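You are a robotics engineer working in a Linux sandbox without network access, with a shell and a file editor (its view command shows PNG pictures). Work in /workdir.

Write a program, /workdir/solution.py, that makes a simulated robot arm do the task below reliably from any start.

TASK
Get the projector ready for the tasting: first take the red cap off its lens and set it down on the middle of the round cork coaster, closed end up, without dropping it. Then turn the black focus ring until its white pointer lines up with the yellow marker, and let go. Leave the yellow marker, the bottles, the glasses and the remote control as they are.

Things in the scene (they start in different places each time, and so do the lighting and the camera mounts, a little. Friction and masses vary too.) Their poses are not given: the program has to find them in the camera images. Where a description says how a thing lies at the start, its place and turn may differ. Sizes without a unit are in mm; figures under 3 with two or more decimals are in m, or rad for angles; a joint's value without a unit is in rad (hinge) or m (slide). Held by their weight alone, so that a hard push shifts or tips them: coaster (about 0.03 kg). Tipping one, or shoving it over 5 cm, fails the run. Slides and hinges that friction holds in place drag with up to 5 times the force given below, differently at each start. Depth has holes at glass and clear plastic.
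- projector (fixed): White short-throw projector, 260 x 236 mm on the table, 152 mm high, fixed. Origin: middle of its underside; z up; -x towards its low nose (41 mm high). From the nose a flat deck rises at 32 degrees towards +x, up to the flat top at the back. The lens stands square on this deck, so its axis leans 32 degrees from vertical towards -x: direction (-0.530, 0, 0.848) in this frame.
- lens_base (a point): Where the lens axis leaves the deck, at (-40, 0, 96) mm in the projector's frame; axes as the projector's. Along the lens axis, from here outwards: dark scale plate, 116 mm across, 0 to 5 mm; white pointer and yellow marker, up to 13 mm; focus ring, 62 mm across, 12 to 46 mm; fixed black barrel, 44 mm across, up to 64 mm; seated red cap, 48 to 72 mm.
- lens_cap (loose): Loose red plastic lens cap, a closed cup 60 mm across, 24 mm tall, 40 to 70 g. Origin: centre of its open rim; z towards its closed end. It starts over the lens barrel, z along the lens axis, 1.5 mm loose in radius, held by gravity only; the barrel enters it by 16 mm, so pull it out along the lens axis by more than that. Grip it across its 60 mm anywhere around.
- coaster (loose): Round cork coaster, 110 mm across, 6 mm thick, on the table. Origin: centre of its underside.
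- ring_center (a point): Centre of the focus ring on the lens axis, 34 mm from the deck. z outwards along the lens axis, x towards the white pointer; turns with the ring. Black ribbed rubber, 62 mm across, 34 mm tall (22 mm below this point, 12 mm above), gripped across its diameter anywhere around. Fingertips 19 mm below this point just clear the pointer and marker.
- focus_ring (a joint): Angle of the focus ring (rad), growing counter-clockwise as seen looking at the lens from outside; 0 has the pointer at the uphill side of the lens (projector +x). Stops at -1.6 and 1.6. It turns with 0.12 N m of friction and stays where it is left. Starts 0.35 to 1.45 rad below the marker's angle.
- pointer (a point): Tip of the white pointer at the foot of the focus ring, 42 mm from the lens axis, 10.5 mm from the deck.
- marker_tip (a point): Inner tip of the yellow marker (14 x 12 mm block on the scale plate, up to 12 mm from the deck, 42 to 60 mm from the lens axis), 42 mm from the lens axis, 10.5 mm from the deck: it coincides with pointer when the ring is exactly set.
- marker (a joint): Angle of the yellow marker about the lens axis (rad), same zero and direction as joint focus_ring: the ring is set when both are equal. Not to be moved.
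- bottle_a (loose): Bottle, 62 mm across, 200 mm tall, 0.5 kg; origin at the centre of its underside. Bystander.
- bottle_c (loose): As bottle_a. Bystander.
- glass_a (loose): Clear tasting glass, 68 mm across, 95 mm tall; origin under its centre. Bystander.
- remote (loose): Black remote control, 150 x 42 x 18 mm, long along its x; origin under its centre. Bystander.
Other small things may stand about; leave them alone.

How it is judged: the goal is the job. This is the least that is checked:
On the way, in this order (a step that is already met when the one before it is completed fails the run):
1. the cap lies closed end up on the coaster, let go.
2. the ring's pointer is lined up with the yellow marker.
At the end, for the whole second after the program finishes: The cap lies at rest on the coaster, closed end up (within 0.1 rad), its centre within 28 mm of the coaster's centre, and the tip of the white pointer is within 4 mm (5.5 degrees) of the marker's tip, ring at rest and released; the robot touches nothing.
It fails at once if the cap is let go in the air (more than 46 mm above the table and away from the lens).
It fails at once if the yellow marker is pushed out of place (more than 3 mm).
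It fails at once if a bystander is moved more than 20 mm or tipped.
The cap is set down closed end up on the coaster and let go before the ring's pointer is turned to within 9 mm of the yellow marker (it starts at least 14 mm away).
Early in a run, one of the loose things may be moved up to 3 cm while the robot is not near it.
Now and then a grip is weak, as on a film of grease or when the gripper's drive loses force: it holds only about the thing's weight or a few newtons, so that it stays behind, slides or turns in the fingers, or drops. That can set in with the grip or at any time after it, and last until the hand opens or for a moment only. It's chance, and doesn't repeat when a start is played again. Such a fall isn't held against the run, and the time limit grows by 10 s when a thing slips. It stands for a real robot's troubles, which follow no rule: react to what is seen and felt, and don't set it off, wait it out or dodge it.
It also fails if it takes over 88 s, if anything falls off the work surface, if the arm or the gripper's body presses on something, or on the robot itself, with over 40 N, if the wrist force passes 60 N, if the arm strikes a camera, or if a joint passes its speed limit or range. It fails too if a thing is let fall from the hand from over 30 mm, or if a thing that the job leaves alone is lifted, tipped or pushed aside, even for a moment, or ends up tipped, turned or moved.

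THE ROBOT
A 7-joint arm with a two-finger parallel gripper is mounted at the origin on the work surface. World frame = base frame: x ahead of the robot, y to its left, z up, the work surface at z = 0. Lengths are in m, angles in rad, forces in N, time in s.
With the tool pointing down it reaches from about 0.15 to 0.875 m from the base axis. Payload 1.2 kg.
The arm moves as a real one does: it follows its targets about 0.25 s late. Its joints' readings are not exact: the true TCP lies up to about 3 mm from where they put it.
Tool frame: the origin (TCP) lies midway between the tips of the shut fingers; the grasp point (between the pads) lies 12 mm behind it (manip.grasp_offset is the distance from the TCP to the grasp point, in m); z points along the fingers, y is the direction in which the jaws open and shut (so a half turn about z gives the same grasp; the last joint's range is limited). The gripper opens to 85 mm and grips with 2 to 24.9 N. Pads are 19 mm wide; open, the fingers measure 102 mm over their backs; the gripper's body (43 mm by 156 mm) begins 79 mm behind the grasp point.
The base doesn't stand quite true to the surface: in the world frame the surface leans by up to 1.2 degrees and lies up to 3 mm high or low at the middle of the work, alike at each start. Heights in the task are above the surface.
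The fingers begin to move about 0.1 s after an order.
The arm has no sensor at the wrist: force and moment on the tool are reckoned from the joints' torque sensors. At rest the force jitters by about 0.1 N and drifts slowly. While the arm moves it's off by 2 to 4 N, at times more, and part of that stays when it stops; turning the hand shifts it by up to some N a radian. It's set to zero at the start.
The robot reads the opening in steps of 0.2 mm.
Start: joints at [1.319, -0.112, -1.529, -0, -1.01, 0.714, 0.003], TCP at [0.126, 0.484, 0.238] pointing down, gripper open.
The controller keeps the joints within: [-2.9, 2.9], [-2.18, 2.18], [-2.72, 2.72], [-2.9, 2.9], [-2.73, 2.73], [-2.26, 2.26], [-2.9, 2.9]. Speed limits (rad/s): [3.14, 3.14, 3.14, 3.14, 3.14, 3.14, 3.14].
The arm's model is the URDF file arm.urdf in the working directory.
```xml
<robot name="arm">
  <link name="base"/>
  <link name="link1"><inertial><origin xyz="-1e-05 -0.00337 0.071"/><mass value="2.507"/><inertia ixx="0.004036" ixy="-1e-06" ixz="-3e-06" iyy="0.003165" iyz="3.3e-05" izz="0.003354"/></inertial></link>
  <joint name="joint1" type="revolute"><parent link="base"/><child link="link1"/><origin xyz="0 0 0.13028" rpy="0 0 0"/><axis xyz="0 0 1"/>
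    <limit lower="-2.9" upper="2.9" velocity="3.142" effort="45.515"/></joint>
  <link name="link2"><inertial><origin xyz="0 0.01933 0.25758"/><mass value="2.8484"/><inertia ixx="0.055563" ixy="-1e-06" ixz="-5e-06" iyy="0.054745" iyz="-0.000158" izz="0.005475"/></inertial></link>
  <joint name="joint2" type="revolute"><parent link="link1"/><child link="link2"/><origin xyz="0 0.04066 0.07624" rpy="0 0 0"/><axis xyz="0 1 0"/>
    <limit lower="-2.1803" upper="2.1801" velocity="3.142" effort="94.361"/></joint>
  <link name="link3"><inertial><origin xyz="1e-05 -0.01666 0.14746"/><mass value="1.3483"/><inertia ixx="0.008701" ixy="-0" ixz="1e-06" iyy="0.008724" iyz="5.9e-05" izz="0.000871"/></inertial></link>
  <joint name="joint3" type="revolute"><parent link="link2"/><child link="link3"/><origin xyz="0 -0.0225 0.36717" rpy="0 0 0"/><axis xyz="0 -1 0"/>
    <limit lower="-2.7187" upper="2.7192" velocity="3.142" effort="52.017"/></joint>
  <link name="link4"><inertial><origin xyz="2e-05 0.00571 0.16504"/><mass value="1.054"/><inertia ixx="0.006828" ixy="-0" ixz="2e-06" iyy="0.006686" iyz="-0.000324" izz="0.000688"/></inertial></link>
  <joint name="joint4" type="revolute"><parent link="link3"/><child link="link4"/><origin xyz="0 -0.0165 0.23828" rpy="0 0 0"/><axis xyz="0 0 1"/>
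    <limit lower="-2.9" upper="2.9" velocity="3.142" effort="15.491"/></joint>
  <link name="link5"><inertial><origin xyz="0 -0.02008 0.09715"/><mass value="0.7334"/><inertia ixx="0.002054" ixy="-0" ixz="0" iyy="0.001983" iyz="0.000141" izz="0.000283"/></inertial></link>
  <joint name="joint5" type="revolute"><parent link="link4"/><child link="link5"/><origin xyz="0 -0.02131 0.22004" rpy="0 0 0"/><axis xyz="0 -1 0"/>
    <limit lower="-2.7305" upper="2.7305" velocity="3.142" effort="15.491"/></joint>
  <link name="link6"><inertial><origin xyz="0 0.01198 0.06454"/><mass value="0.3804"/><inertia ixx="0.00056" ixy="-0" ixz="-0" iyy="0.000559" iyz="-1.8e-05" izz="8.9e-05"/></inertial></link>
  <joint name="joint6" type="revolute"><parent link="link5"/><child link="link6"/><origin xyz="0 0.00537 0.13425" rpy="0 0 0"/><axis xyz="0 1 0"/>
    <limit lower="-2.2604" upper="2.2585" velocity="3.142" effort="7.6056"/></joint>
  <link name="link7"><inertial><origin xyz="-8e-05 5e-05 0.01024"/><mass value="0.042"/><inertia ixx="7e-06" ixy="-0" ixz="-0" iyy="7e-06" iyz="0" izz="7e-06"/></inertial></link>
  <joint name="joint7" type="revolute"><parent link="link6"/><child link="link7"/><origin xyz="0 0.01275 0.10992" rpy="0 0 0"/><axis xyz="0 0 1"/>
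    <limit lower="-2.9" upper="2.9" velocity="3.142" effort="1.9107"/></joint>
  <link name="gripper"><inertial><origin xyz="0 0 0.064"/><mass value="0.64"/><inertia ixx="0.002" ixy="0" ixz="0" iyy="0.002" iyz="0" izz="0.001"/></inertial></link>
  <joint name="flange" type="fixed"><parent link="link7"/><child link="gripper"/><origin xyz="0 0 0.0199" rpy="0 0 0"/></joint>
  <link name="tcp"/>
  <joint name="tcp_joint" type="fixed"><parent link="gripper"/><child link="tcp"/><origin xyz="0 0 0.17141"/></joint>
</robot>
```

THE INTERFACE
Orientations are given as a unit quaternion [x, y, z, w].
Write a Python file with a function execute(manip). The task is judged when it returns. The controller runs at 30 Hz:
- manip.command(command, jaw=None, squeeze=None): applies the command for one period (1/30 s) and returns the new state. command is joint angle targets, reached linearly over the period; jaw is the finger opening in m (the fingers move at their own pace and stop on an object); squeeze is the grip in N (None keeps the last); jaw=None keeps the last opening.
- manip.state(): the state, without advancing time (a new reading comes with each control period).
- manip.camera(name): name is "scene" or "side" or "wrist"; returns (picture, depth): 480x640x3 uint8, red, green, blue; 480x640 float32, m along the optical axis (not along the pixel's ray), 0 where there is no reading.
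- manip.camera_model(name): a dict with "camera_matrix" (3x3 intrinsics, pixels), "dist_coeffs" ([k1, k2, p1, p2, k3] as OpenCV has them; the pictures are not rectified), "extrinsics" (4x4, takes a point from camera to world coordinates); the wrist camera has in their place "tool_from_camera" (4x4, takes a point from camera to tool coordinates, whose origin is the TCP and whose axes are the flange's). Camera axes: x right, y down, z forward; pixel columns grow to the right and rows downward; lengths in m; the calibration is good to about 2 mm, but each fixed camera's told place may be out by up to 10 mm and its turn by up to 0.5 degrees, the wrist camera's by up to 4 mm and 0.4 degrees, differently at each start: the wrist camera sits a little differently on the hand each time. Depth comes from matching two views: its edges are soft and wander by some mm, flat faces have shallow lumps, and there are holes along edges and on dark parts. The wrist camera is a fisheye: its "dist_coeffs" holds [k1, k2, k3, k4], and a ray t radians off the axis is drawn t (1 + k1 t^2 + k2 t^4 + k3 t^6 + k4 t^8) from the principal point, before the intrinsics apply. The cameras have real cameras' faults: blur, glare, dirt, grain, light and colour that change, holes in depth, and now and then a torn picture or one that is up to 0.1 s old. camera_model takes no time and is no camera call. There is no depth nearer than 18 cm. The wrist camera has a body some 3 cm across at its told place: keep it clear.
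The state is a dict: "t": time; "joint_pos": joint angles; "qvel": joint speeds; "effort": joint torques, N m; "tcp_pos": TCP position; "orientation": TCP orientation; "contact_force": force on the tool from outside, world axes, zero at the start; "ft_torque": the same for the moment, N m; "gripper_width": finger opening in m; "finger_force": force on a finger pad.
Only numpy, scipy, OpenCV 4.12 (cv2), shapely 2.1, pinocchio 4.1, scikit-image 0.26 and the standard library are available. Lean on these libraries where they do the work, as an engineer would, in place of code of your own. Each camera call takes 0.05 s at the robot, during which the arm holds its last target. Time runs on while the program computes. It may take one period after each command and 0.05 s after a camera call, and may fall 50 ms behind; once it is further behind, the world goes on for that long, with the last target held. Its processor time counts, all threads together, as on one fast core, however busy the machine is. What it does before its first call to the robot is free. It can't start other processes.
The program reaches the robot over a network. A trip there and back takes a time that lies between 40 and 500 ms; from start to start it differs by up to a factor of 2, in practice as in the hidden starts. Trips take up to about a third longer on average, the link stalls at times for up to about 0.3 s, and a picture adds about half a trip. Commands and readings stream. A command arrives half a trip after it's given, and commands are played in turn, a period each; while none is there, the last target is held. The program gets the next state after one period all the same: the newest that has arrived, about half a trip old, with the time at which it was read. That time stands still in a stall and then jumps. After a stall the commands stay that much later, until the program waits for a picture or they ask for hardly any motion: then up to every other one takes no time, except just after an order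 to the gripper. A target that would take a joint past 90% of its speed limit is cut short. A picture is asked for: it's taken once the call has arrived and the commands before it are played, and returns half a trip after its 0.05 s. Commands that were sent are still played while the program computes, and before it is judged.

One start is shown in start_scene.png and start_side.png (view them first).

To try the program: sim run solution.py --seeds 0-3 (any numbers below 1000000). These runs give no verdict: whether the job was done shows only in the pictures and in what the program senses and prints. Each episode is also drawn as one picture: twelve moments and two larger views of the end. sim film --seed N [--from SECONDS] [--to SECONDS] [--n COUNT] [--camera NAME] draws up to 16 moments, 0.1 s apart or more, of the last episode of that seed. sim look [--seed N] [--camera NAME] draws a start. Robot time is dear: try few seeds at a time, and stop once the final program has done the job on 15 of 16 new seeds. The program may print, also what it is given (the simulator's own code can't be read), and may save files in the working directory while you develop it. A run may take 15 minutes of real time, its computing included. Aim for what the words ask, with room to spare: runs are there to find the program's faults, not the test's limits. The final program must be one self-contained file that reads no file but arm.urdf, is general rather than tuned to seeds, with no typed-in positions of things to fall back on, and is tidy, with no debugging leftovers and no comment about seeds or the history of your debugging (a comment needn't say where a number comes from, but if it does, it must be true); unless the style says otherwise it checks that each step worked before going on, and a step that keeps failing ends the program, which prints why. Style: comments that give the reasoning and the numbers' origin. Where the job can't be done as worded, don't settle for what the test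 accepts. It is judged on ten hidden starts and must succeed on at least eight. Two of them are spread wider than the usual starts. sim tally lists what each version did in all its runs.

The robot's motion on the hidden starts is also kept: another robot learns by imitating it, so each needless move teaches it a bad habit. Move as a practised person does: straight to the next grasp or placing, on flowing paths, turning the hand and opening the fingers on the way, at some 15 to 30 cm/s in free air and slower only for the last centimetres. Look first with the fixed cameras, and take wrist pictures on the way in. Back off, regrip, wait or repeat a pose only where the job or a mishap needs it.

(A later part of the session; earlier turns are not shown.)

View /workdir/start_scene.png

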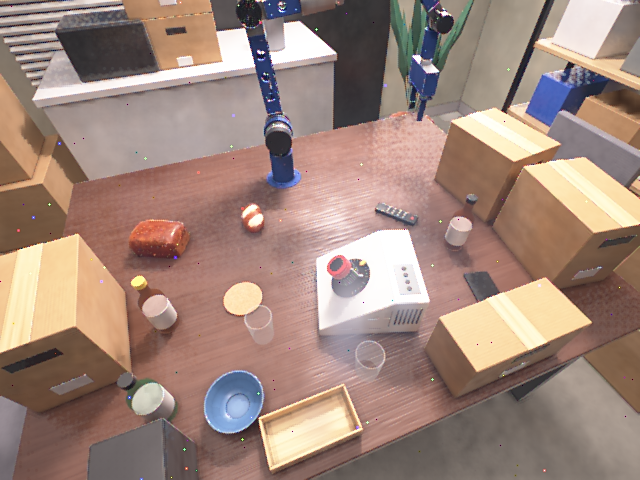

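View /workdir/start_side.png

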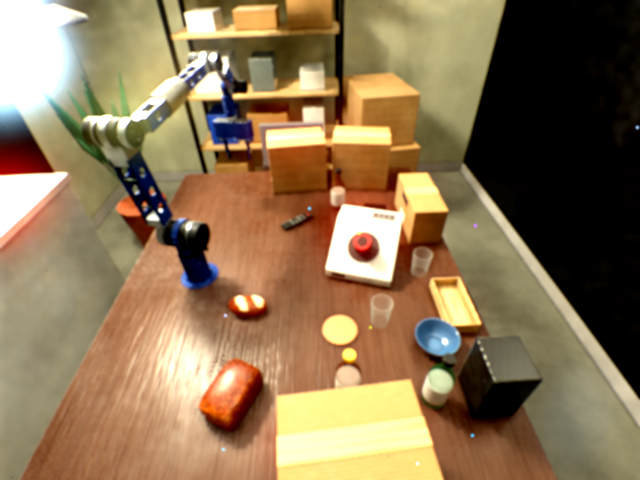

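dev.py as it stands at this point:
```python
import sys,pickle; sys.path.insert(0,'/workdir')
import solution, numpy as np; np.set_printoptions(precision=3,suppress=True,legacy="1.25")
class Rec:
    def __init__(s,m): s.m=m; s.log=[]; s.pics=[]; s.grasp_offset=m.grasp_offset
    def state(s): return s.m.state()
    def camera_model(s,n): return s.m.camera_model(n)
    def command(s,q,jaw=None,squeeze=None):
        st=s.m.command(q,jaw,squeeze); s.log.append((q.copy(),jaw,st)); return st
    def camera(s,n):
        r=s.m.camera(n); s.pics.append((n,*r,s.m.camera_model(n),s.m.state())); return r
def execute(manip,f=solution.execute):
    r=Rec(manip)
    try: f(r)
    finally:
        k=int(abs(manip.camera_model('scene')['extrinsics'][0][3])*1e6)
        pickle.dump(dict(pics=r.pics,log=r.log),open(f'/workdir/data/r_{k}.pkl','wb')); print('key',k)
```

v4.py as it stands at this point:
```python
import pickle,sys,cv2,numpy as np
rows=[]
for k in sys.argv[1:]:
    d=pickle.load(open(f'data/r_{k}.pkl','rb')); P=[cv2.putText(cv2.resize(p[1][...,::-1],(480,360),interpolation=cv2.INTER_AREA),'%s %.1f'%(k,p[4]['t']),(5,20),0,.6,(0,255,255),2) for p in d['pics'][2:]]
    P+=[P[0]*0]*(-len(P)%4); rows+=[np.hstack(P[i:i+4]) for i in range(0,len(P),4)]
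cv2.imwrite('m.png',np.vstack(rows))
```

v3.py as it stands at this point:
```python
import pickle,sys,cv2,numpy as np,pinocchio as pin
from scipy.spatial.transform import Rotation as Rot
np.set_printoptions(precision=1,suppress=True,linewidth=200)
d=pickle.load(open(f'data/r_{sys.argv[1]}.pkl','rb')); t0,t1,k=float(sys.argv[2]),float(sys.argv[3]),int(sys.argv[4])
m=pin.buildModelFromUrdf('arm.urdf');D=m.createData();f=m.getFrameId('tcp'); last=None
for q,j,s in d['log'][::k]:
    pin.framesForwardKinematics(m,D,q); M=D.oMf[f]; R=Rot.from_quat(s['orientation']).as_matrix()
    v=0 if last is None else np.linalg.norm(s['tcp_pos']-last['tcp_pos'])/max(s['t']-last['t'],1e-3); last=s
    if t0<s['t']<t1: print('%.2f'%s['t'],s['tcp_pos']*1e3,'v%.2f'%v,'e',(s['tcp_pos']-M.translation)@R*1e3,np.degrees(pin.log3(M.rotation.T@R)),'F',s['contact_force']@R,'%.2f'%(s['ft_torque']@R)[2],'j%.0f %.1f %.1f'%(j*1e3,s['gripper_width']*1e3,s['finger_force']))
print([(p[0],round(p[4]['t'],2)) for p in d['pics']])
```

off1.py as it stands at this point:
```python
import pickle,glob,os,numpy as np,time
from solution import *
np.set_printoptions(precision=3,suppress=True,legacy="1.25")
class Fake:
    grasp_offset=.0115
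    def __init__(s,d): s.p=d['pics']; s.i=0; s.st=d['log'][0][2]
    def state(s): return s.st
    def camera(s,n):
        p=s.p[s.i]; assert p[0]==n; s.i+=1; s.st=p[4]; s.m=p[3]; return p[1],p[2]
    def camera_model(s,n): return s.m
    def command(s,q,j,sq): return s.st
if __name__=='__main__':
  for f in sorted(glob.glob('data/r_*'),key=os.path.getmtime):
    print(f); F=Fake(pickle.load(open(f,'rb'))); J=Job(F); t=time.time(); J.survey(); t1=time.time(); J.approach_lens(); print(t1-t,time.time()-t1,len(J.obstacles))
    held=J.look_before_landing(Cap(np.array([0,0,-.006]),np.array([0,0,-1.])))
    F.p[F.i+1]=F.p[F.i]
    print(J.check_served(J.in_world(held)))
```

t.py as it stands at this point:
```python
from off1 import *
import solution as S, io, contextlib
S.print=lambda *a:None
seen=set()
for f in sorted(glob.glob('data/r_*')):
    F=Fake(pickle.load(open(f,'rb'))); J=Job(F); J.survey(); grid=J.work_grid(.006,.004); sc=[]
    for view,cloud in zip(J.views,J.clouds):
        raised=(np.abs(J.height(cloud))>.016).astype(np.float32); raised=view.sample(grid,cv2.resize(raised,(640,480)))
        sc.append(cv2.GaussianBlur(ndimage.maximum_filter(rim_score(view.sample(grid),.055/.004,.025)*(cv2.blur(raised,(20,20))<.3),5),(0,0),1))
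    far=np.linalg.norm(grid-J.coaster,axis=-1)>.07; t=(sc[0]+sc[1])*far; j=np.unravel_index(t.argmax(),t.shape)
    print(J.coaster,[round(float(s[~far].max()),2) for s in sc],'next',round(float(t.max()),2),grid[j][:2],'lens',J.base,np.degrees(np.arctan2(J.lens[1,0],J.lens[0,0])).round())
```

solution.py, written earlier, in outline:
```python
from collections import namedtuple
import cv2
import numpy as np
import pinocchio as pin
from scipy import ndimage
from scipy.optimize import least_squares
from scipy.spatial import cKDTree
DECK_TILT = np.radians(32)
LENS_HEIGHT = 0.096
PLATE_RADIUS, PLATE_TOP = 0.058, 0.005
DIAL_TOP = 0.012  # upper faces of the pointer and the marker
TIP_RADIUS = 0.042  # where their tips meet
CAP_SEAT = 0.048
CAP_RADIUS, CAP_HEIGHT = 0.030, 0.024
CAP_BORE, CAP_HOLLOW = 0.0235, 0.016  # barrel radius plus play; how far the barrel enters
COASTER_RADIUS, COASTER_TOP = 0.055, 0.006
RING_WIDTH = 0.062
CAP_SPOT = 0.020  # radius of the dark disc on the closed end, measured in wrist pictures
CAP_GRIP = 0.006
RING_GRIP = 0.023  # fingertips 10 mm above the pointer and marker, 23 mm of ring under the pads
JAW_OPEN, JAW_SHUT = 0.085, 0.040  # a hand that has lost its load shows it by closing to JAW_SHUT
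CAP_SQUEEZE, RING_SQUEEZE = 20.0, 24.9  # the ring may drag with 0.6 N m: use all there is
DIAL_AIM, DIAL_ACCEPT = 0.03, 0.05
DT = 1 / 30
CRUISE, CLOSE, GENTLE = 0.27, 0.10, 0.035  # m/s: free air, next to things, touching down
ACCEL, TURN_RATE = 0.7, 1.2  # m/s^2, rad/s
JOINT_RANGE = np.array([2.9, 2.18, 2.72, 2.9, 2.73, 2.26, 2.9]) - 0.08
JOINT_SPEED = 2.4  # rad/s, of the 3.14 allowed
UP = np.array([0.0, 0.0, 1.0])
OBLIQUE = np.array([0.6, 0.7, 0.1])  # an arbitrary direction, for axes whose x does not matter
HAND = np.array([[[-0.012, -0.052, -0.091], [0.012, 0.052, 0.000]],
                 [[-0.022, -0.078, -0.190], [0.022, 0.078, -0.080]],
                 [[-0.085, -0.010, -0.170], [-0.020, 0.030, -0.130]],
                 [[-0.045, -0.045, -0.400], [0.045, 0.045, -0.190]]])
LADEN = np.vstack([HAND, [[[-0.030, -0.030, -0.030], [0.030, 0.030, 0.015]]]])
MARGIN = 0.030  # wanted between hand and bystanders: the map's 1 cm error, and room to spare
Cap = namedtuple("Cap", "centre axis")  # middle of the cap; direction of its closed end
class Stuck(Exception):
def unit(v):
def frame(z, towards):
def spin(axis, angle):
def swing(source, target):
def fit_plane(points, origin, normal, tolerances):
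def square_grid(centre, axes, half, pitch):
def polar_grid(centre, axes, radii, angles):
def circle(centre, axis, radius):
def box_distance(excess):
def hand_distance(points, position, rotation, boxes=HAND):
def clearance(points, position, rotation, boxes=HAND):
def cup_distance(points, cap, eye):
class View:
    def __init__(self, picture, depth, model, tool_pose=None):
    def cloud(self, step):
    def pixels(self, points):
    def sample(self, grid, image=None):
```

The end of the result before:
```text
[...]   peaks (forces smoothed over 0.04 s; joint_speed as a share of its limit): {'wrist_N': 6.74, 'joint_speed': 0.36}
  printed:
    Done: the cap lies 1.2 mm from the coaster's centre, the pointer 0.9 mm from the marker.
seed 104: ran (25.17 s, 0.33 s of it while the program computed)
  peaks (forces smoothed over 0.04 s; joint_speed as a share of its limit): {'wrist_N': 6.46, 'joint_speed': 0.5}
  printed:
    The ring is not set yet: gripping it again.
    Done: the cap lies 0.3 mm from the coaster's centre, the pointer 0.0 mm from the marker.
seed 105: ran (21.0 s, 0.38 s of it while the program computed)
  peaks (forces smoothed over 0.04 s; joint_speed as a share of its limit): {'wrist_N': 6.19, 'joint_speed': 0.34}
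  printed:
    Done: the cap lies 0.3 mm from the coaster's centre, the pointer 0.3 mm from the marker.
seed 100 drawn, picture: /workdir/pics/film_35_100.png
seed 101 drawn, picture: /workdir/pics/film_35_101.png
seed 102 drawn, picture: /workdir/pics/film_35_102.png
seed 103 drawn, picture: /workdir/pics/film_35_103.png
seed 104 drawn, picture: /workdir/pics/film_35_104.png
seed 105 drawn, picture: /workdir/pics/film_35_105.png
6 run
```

```bash
cd /workdir; sim film --seed 100 --from 5.5 --to 13 --n 16 --camera wrist; sim film --seed 104 --from 14 --to 25 --n 12 --camera wrist; python3 -c "
import cv2,numpy as np,glob
a=[cv2.imread(sorted(glob.glob(f'pics/part_*_{s}.png'))[-1]) for s in (100,104)]
cv2.imwrite('m.png',np.vstack(a))
e=[cv2.resize(cv2.imread(f'pics/film_35_{s}.png')[675:],(900,338),interpolation=cv2.INTER_AREA) for s in range(100,106)]
cv2.imwrite('m2.png',np.vstack([np.hstack(e[i:i+2]) for i in (0,2,4)]))"
```

View /workdir/m.png

View /workdir/m2.png

```text
picture: /workdir/pics/part_2_100.png
picture: /workdir/pics/part_3_104.png
```

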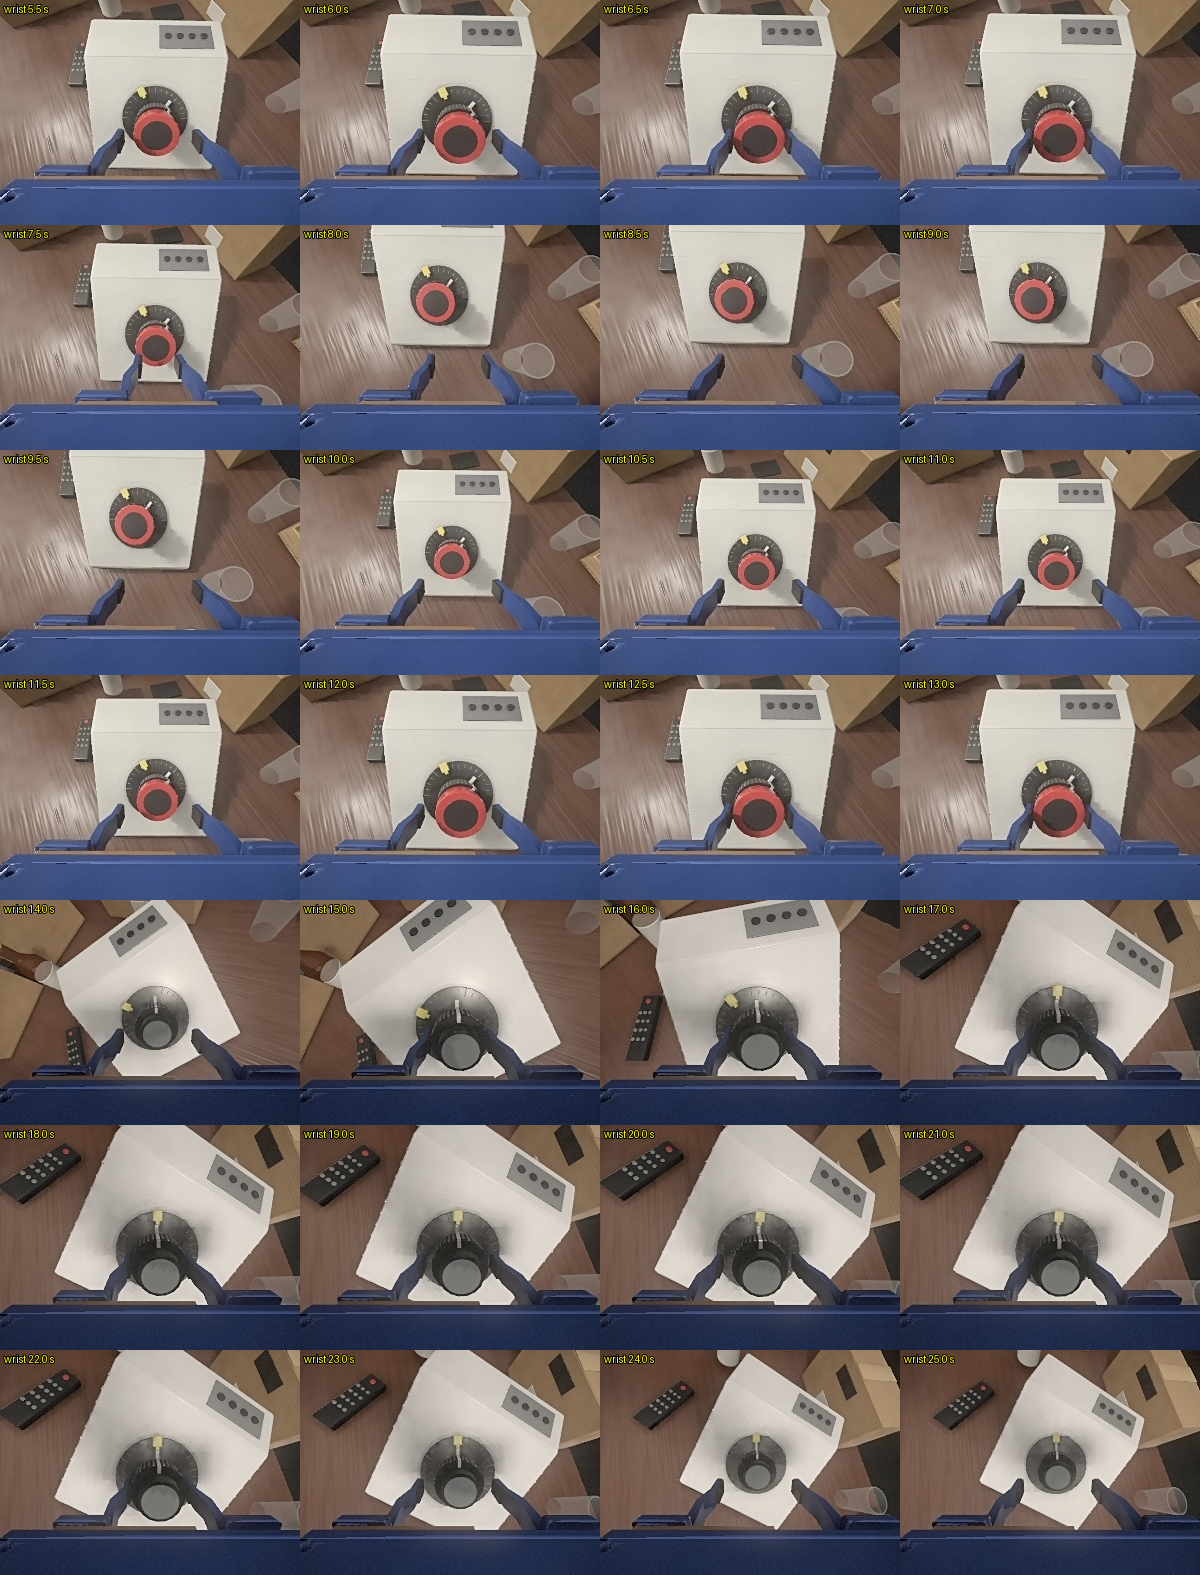

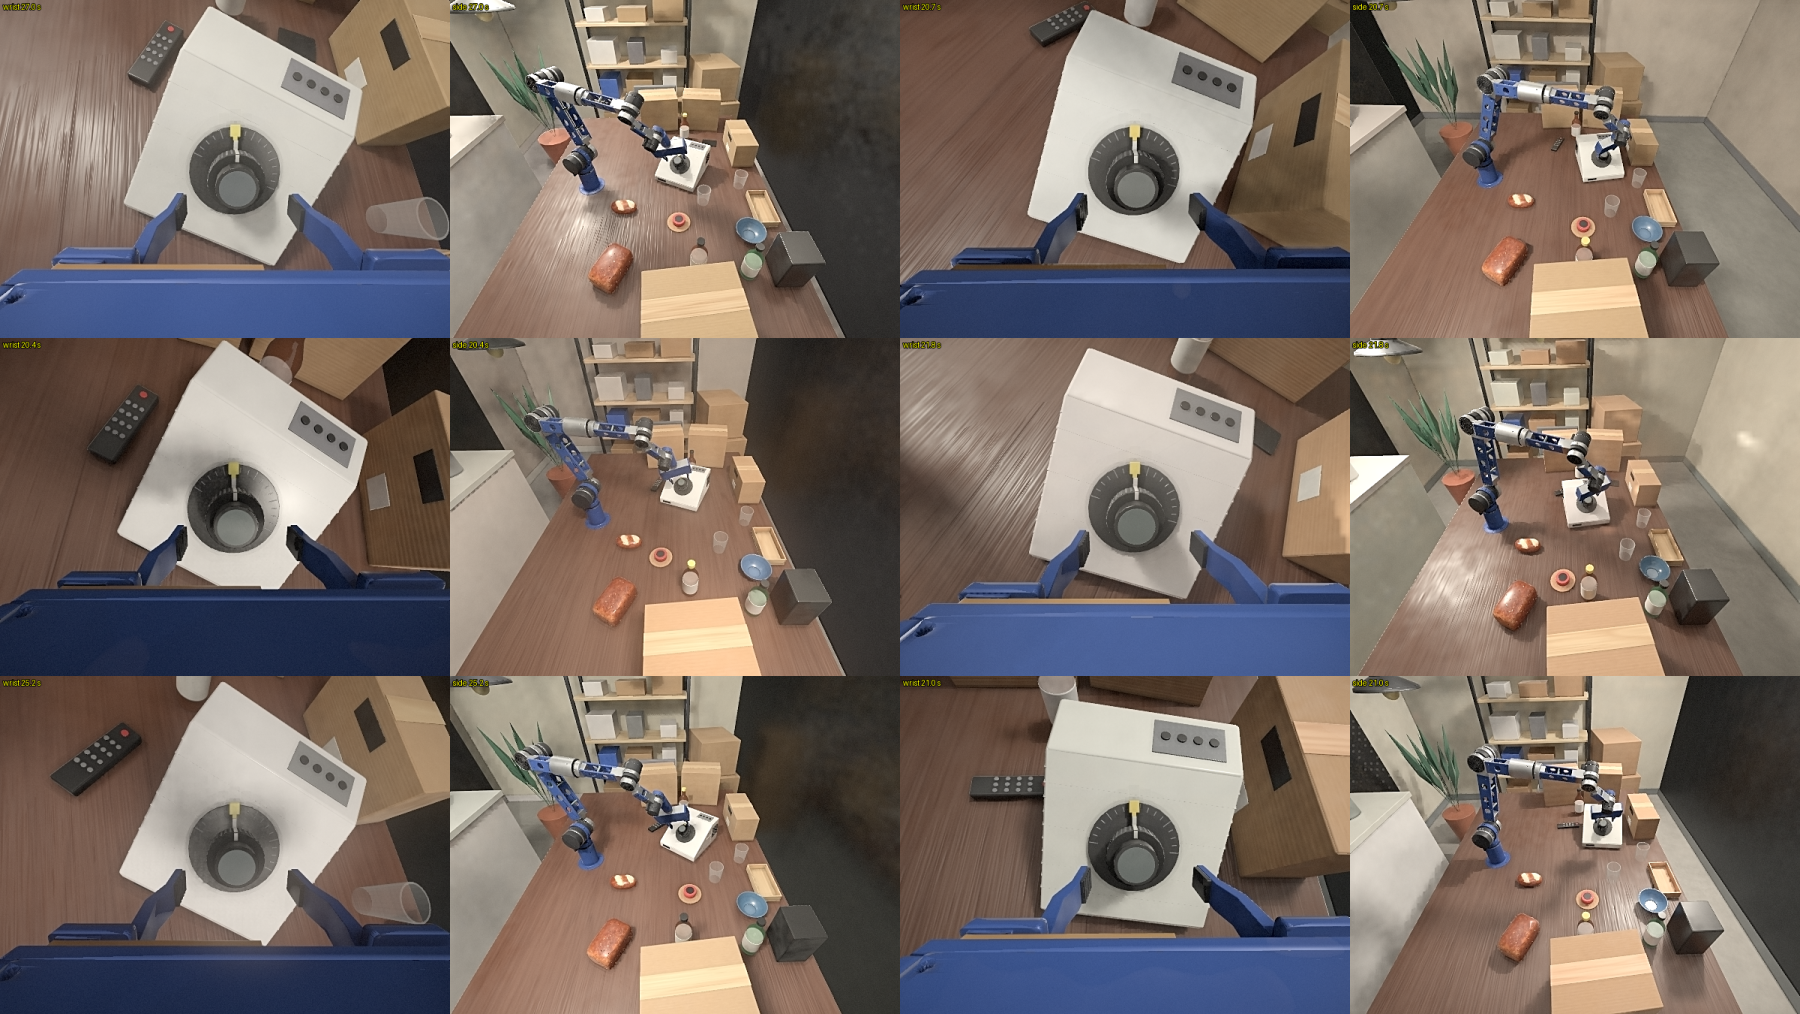

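```bash
cd /workdir; cat > dbg.py <<'E'
import sys; sys.path.insert(0,'/workdir')
import dev, sol_debug
def execute(m): dev.execute(m,sol_debug.execute)
E
sim run dbg.py --seeds 104 | tee o.txt; k=$(grep -o "key [0-9]*" o.txt | cut -c5-); python3 v4.py $k; python3 v3.py $k 14.5 30 5
```

View /workdir/m.png

```text
seed 104: ran (25.13 s, 0.32 s of it while the program computed)
  peaks (forces smoothed over 0.04 s; joint_speed as a share of its limit): {'wrist_N': 6.4, 'joint_speed': 0.5}
  printed:
    fixed coaster 1.753761 [ 0.546 -0.228  0.001]
    route 1 0.03 [0.06  0.056]
       bars 0.18423557 0.640923
    lens 0.8224724531173706 (-0.5686807739054424, 0.5315225180369126) [-2.771  2.758 -0.   ]
    fixed coaster 1.8355389 [ 0.526 -0.24   0.002]
    route 1 0.0076 [0.015 0.06 ]
    held [0.992 0.929 0.562] [ 3.046  1.138 -0.   ]
    coaster 0.4468649625778198 [ 0.605 -5.868  0.015]
    touch 0.005 [-0.002 -0.04   0.087] 2.9859278248993597
    placed 0.9910104274749756 [ 0.327 -0.267 11.997]
    coaster 0.5626707077026367 [-0.334 -0.117  0.008]
    route 1 0.0092 [0.06  0.024]
       bars 0.19920349 0.47488737
    dial 17.23 0.6280157566070557 (0.5649941597353154, 0.5311591917109594) [-0.105 -0.771  5.   ]
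       bars 0.20646667 0.4666114
    dial 18.47 0.6295755505561829 (0.5580613278895911, 0.5247859500349504) [-0.644 -0.815  5.   ]
    The ring is not set yet: gripping it again.
       bars 0.18230486 0.48567152
    dial 20.07 0.6138346791267395 (0.55716025298651, 0.524875396110202) [-0.758 -0.79   5.   ]
       bars 0.20130634 0.44447327
    dial 21.86 0.6226632595062256 (0.5327385626779334, 0.5273644335211319) [-0.068 -0.781  5.   ]
       bars 0.3056755 0.6202402
    dial 23.76 0.931183397769928 (0.5260699791082979, 0.5274810971681967) [-0.786 -0.895  5.   ]
    key 1115516
seed 104 drawn, picture: /workdir/pics/film_36_104.png
1 run
14.67 [522.2  89.9 111.3] v0.01 e [-0.1 -0.1 -0.6] [ 0. -0.  0.] F [ 1.2 -0.6 -2.5] -0.02 j40 84.6 0.0
14.82 [522.3  90.  111. ] v0.00 e [-0.1 -0.1 -0.2] [ 0. -0.  0.] F [ 1.5 -0.7 -2.7] -0.03 j40 73.6 0.0
14.99 [522.4  89.9 110.9] v0.00 e [-0.1 -0.  -0.2] [ 0. -0.  0.] F [ 1.6 -0.9 -2.8] -0.03 j40 61.7 24.9
15.17 [522.4  89.9 110.9] v0.00 e [-0.  -0.  -0.2] [ 0.  -0.   2.5] F [ 1.5 -1.  -2.7] -0.02 j40 61.7 24.9
15.33 [522.4  89.9 110.9] v0.00 e [-0.   0.  -0.1] [ 0.  -0.  12.6] F [ 1.5 -0.7 -3.5] -0.00 j40 61.7 24.9
15.49 [522.4  89.8 110.9] v0.00 e [-0.  -0.  -0.1] [-0.  -0.1 22.6] F [ 0.6  0.8 -2.6] 0.57 j40 61.7 24.9
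15.67 [522.5  89.6 110.8] v0.00 e [ 0.  -0.2 -0.1] [-0.1 -0.1 26.8] F [ 0.4  1.6 -4.5] 0.56 j40 61.7 24.9
15.83 [522.7  89.4 110.7] v0.00 e [ 0.  -0.2 -0.1] [-0.1 -0.1 28.3] F [-0.8  3.2 -5.6] 0.53 j40 61.7 24.9
15.99 [522.9  89.2 110.7] v0.00 e [ 0.  -0.2 -0.1] [-0.1 -0.1 28.9] F [-1.1  2.1 -5.1] 0.58 j40 61.7 24.9
16.17 [523.1  89.  110.7] v0.00 e [ 0.  -0.2 -0.1] [-0.  -0.1 21.9] F [-2.2  2.  -4.5] 0.56 j40 61.7 24.9
16.32 [523.4  88.9 110.7] v0.00 e [ 0.  -0.2 -0.1] [-0.  -0.1 11.8] F [-1.9  2.1 -4.2] 0.45 j40 61.7 24.9
16.50 [523.6  88.8 110.8] v0.00 e [ 0.  -0.2 -0.1] [-0.  -0.2  4.6] F [-2.2  1.6 -4.1] 0.47 j40 61.7 24.9
16.67 [523.7  88.8 110.8] v0.00 e [ 0.  -0.3 -0.1] [-0.  -0.1  1.8] F [-2.2  1.3 -3.9] 0.49 j40 61.7 24.9
16.83 [523.7  88.8 110.8] v0.00 e [ 0.1 -0.3 -0.1] [ 0.  -0.1  0.7] F [-2.3  0.4 -4. ] 0.53 j40 61.7 24.9
17.30 [523.7  88.8 110.8] v0.00 e [ 0.  -0.2 -0.1] [ 0. -0. -0.] F [-2.4 -0.5 -3.6] 0.56 j40 61.7 24.9
17.47 [523.7  88.7 110.8] v0.00 e [ 0.  -0.  -0.1] [ 0.   0.  -1.2] F [-2.4 -0.4 -3.6] 0.55 j40 61.7 24.9
17.63 [523.7  88.8 110.8] v0.00 e [ 0.  -0.  -0.1] [ 0.   0.  -1.9] F [-2.4 -0.4 -3.6] 0.51 j40 61.7 24.9
17.80 [523.7  88.8 110.7] v0.00 e [-0.   0.  -0.1] [ 0.   0.  -1.8] F [-2.  -0.2 -5.2] -0.03 j40 61.7 24.9
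17.96 [523.7  88.8 110.7] v0.00 e [ 0.   0.  -0.1] [ 0.   0.1 -1.7] F [-1.8 -0.1 -6.4] -0.46 j40 61.7 24.9
18.13 [523.7  88.8 110.7] v0.00 e [ 0.   0.  -0.1] [ 0.   0.1 -1.7] F [-1.8 -0.3 -6.9] -0.57 j40 61.7 24.9
18.60 [523.7  88.8 110.7] v0.00 e [ 0.   0.  -0.1] [ 0.   0.1 -1.6] F [-1.8 -0.3 -6.8] -0.58 j85 61.7 24.9
18.77 [523.6  88.6 109.9] v0.00 e [0.5 0.2 0.5] [ 0.   0.1 -0.6] F [-1.   0.  -0.4] 0.06 j85 63.9 0.0
18.93 [522.5  89.3 109.5] v0.01 e [0.3 1.5 0.9] [-0.1  0.1 -0.3] F [-0.5  0.1  0.5] 0.07 j85 81.2 0.0
19.09 [523.   89.9 110. ] v0.01 e [0.1 0.1 0.8] [-0.1  0.   2. ] F [-0.7  0.1  0.5] 0.02 j85 84.5 0.0
19.27 [522.7  90.3 109.9] v0.00 e [ 0.3 -0.2  1. ] [-0.1 -0.   3.2] F [0.  0.4 0.5] 0.01 j85 84.6 0.0
19.43 [522.8  90.1 110. ] v0.00 e [ 0.4 -0.4  0.9] [-0.1 -0.   1.9] F [-0.5  0.3  0.5] 0.01 j85 84.6 0.0
19.60 [522.9  90.  110.4] v0.00 e [ 0.3 -0.5  0.5] [-0.1 -0.   0.7] F [0.1 0.2 0.8] -0.01 j85 84.6 0.0
19.76 [522.7  90.  111. ] v0.00 e [ 0.1 -0.5 -0.1] [-0.  -0.   0.2] F [ 0.1 -0.2  0.9] 0.02 j85 84.6 0.0
20.23 [522.2  90.1 110.9] v0.00 e [ 0.1 -0.  -0.1] [ 0. -0.  0.] F [ 0.  -0.5  0.7] 0.05 j40 84.6 0.0
20.41 [522.3  90.1 110.8] v0.00 e [ 0.1 -0.1 -0.1] [ 0. -0.  0.] F [-0.1 -0.5  0.7] 0.05 j40 79.4 0.0
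20.57 [523.9  89.6 111.2] v0.01 e [ 0.3 -1.7 -0.1] [ 0.3  0.1 -0.1] F [ 0.6 -1.  -0.3] -0.01 j40 61.7 24.9
20.74 [523.8  89.6 111.2] v0.00 e [ 0.1  0.  -0.1] [ 0.3  0.1 -0.5] F [-0.  -1.   1.5] -0.02 j40 61.7 24.9
20.91 [523.8  89.6 111.2] v0.00 e [ 0.  -0.  -0.1] [ 0.3  0.1 -1.7] F [ 0.1 -1.5  2.5] -0.01 j40 61.7 24.9
21.07 [523.8  89.6 111.2] v0.00 e [ 0.   0.  -0.1] [ 0.2  0.  -1.9] F [-0.9 -1.8  0.1] -0.09 j40 61.7 24.9
21.23 [523.9  89.6 111.2] v0.00 e [-0.  -0.  -0.1] [ 0.1  0.  -1.4] F [-0.3 -0.5 -0.7] -0.57 j40 61.7 24.9
21.41 [523.9  89.6 111.2] v0.00 e [ 0.  -0.  -0.1] [ 0.1  0.  -0.6] F [-0.6  0.1 -1.5] -0.55 j40 61.7 24.8
21.89 [523.9  89.6 111.2] v0.00 e [ 0.  -0.  -0.1] [ 0.   0.  -0.1] F [-0.3  0.6 -2.1] -0.58 j85 61.7 24.8
22.06 [523.9  89.6 111.2] v0.00 e [-0.  -0.  -0.1] [ 0.  0. -0.] F [-0.5  0.7 -2.3] -0.58 j85 61.7 24.8
22.23 [520.6  90.  109.9] v0.02 e [0.5 3.5 0.3] [-0.6 -0.1  1.2] F [ 0.2 -1.2 -0.5] 0.14 j85 71.8 0.0
22.39 [521.9  89.2 110. ] v0.01 e [1.  2.  2.1] [-0.4 -0.1  1. ] F [-1.3 -0.5 -0.8] 0.12 j85 84.0 0.0
22.56 [522.3  89.3 110.1] v0.00 e [ 1.   1.1 18. ] [-0.3 -0.   1. ] F [-1.4 -0.2 -1. ] 0.11 j85 84.6 0.0
22.73 [521.6  89.7 110.4] v0.01 e [ 0.6  1.  42.4] [-0.4 -0.1  0.7] F [-1.  -0.9 -0.7] 0.16 j85 84.6 0.0
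22.89 [517.6  86.5 120.1] v0.07 e [-0.6  1.1 51.5] [-0.4 -0.1  0.2] F [-0.4  0.   1.1] 0.03 j85 84.6 0.0
23.06 [512.5  77.1 139.1] v0.13 e [-0.7 -0.4 34.3] [-0.1 -0.1  0.1] F [-1.3  0.3  2.1] 0.06 j85 84.6 0.0
23.23 [507.   67.6 156.4] v0.12 e [ 0.2 -1.2 13.9] [ 0.1 -0.   0.1] F [-1.2  0.1  1.1] 0.09 j85 84.6 0.0
23.39 [503.8  61.4 164.6] v0.06 e [ 2.2 -1.4  3.3] [0.2 0.1 0.4] F [-1.1 -0.1  1. ] 0.07 j85 84.6 0.0
[('scene', 0.21), ('side', 0.49), ('wrist', 4.18), ('scene', 5.8), ('side', 6.08), ('wrist', 9.05), ('wrist', 11.37), ('wrist', 17.23), ('wrist', 18.47), ('wrist', 20.07), ('wrist', 21.86), ('wrist', 23.76)]
```

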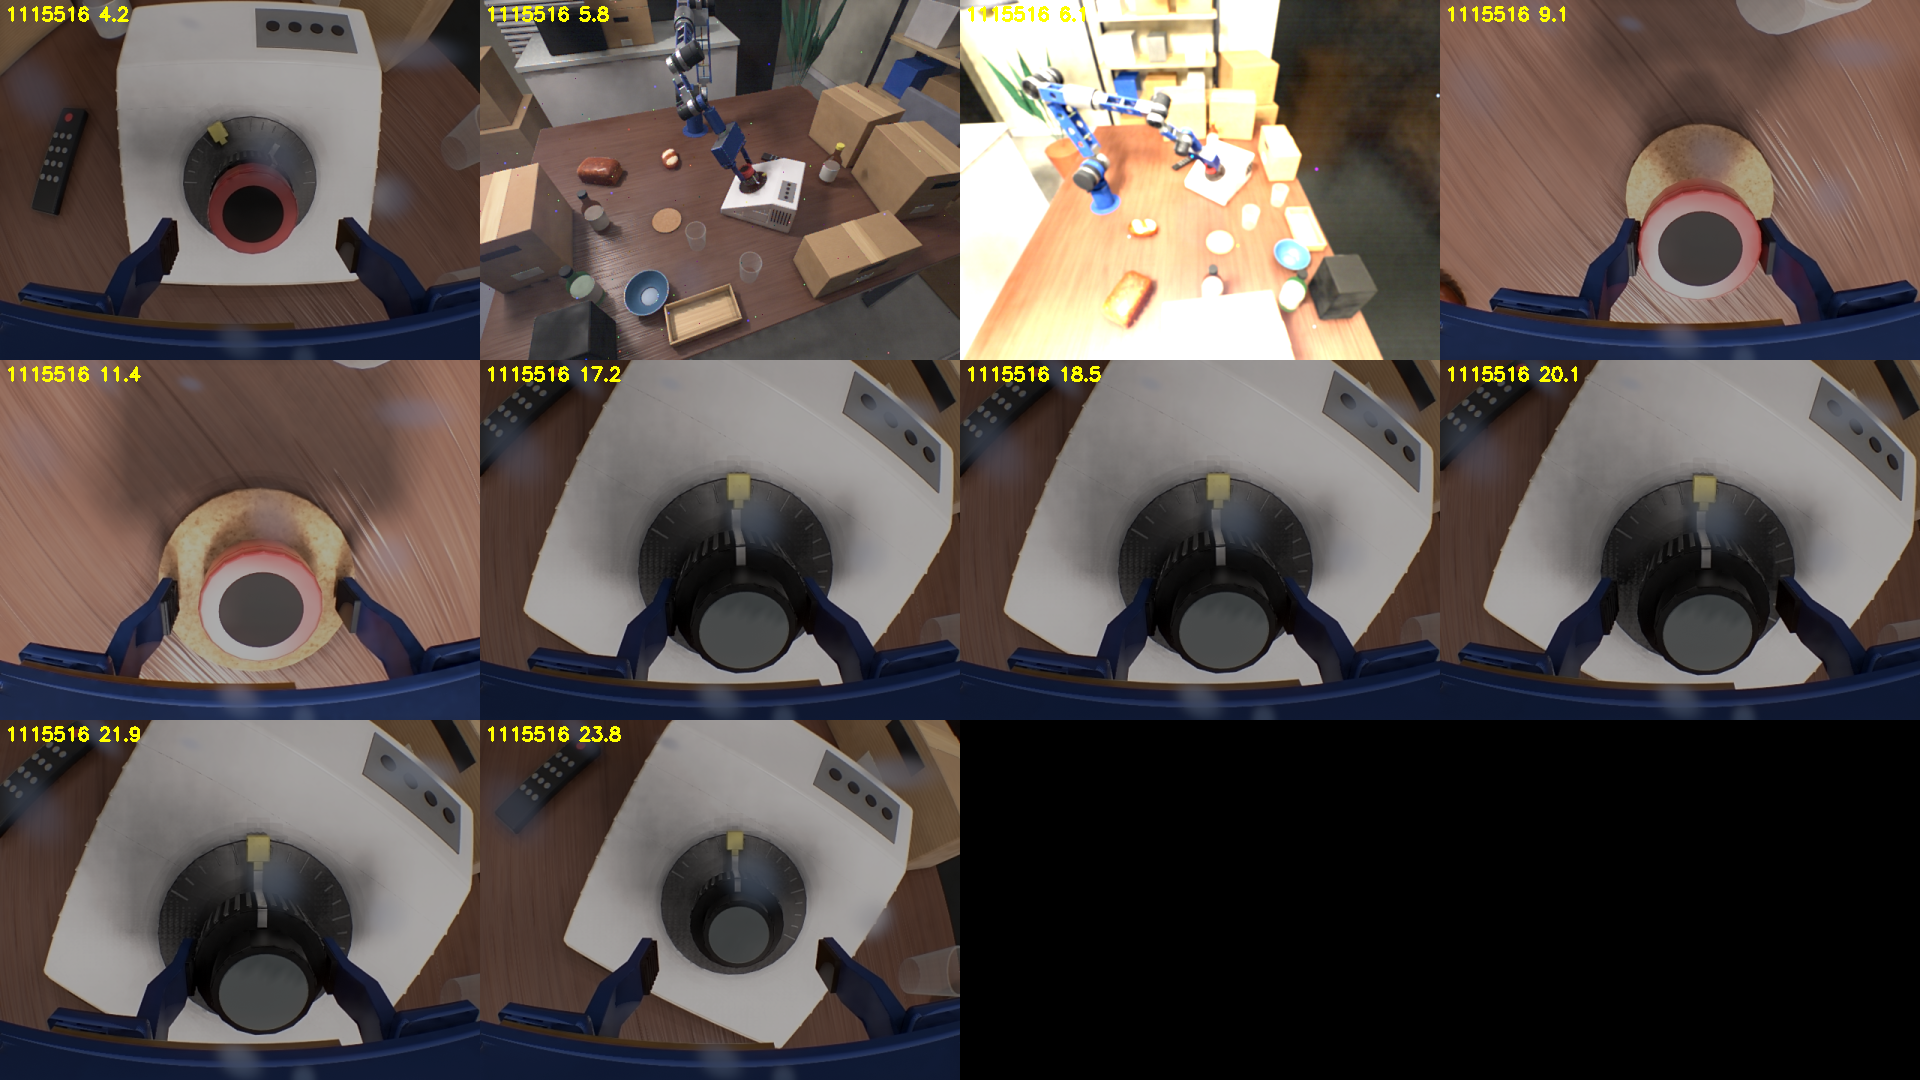

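```bash
cd /workdir; cat > t.py <<'E'
from off1 import *
import solution as S
S.print=lambda *a:None
ang=np.arange(1.6,-1.6,-.004); rows=[]; store=[]
for f in sorted(glob.glob('data/r_*')):
    F=Fake(pickle.load(open(f,'rb'))); J=Job(F); J.survey(); v=J.approach_lens(); vs=[(v,J.base,True)]
    for i,p in enumerate(F.p):
        if p[0]=='wrist' and i>3:
            F.i=i; v=J.arm.look('wrist')
            if np.linalg.norm(p[4]['tcp_pos']-J.base)<.1:
                c,sc=find_circle(v,J.on_axis(.005),J.lens,.058,.012); vs.append((v,c-.005*J.lens[:,2],False))
    store+=[(f,v,b,J.lens,cap) for v,b,cap in vs]
    r=[]
    for v,b,_ in vs[:2]:
        a=J.lens[:,2]
        foot=v.sample(polar_grid(b+.012*a,J.lens,np.arange(.0315,.046,.0004),ang))
        side=np.vstack([v.sample(polar_grid(b+h*a,J.lens,np.array([.0315]),ang)) for h in np.arange(.046,.012,-.001)])
        top=v.sample(polar_grid(b+.046*a,J.lens,np.arange(.02,.0315,.0005),ang))
        r.append(np.vstack([top,side,foot,np.full((3,len(ang),3),150,np.uint8)]))
    rows.append(np.hstack((r*2)[:2]))
cv2.imwrite('m.png',cv2.convertScaleAbs(np.vstack(rows)[...,::-1],alpha=1.7)); pickle.dump(store,open('dials.pkl','wb')); print(len(store))
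E
python3 t.py
```

View /workdir/m.png

```text
52
```

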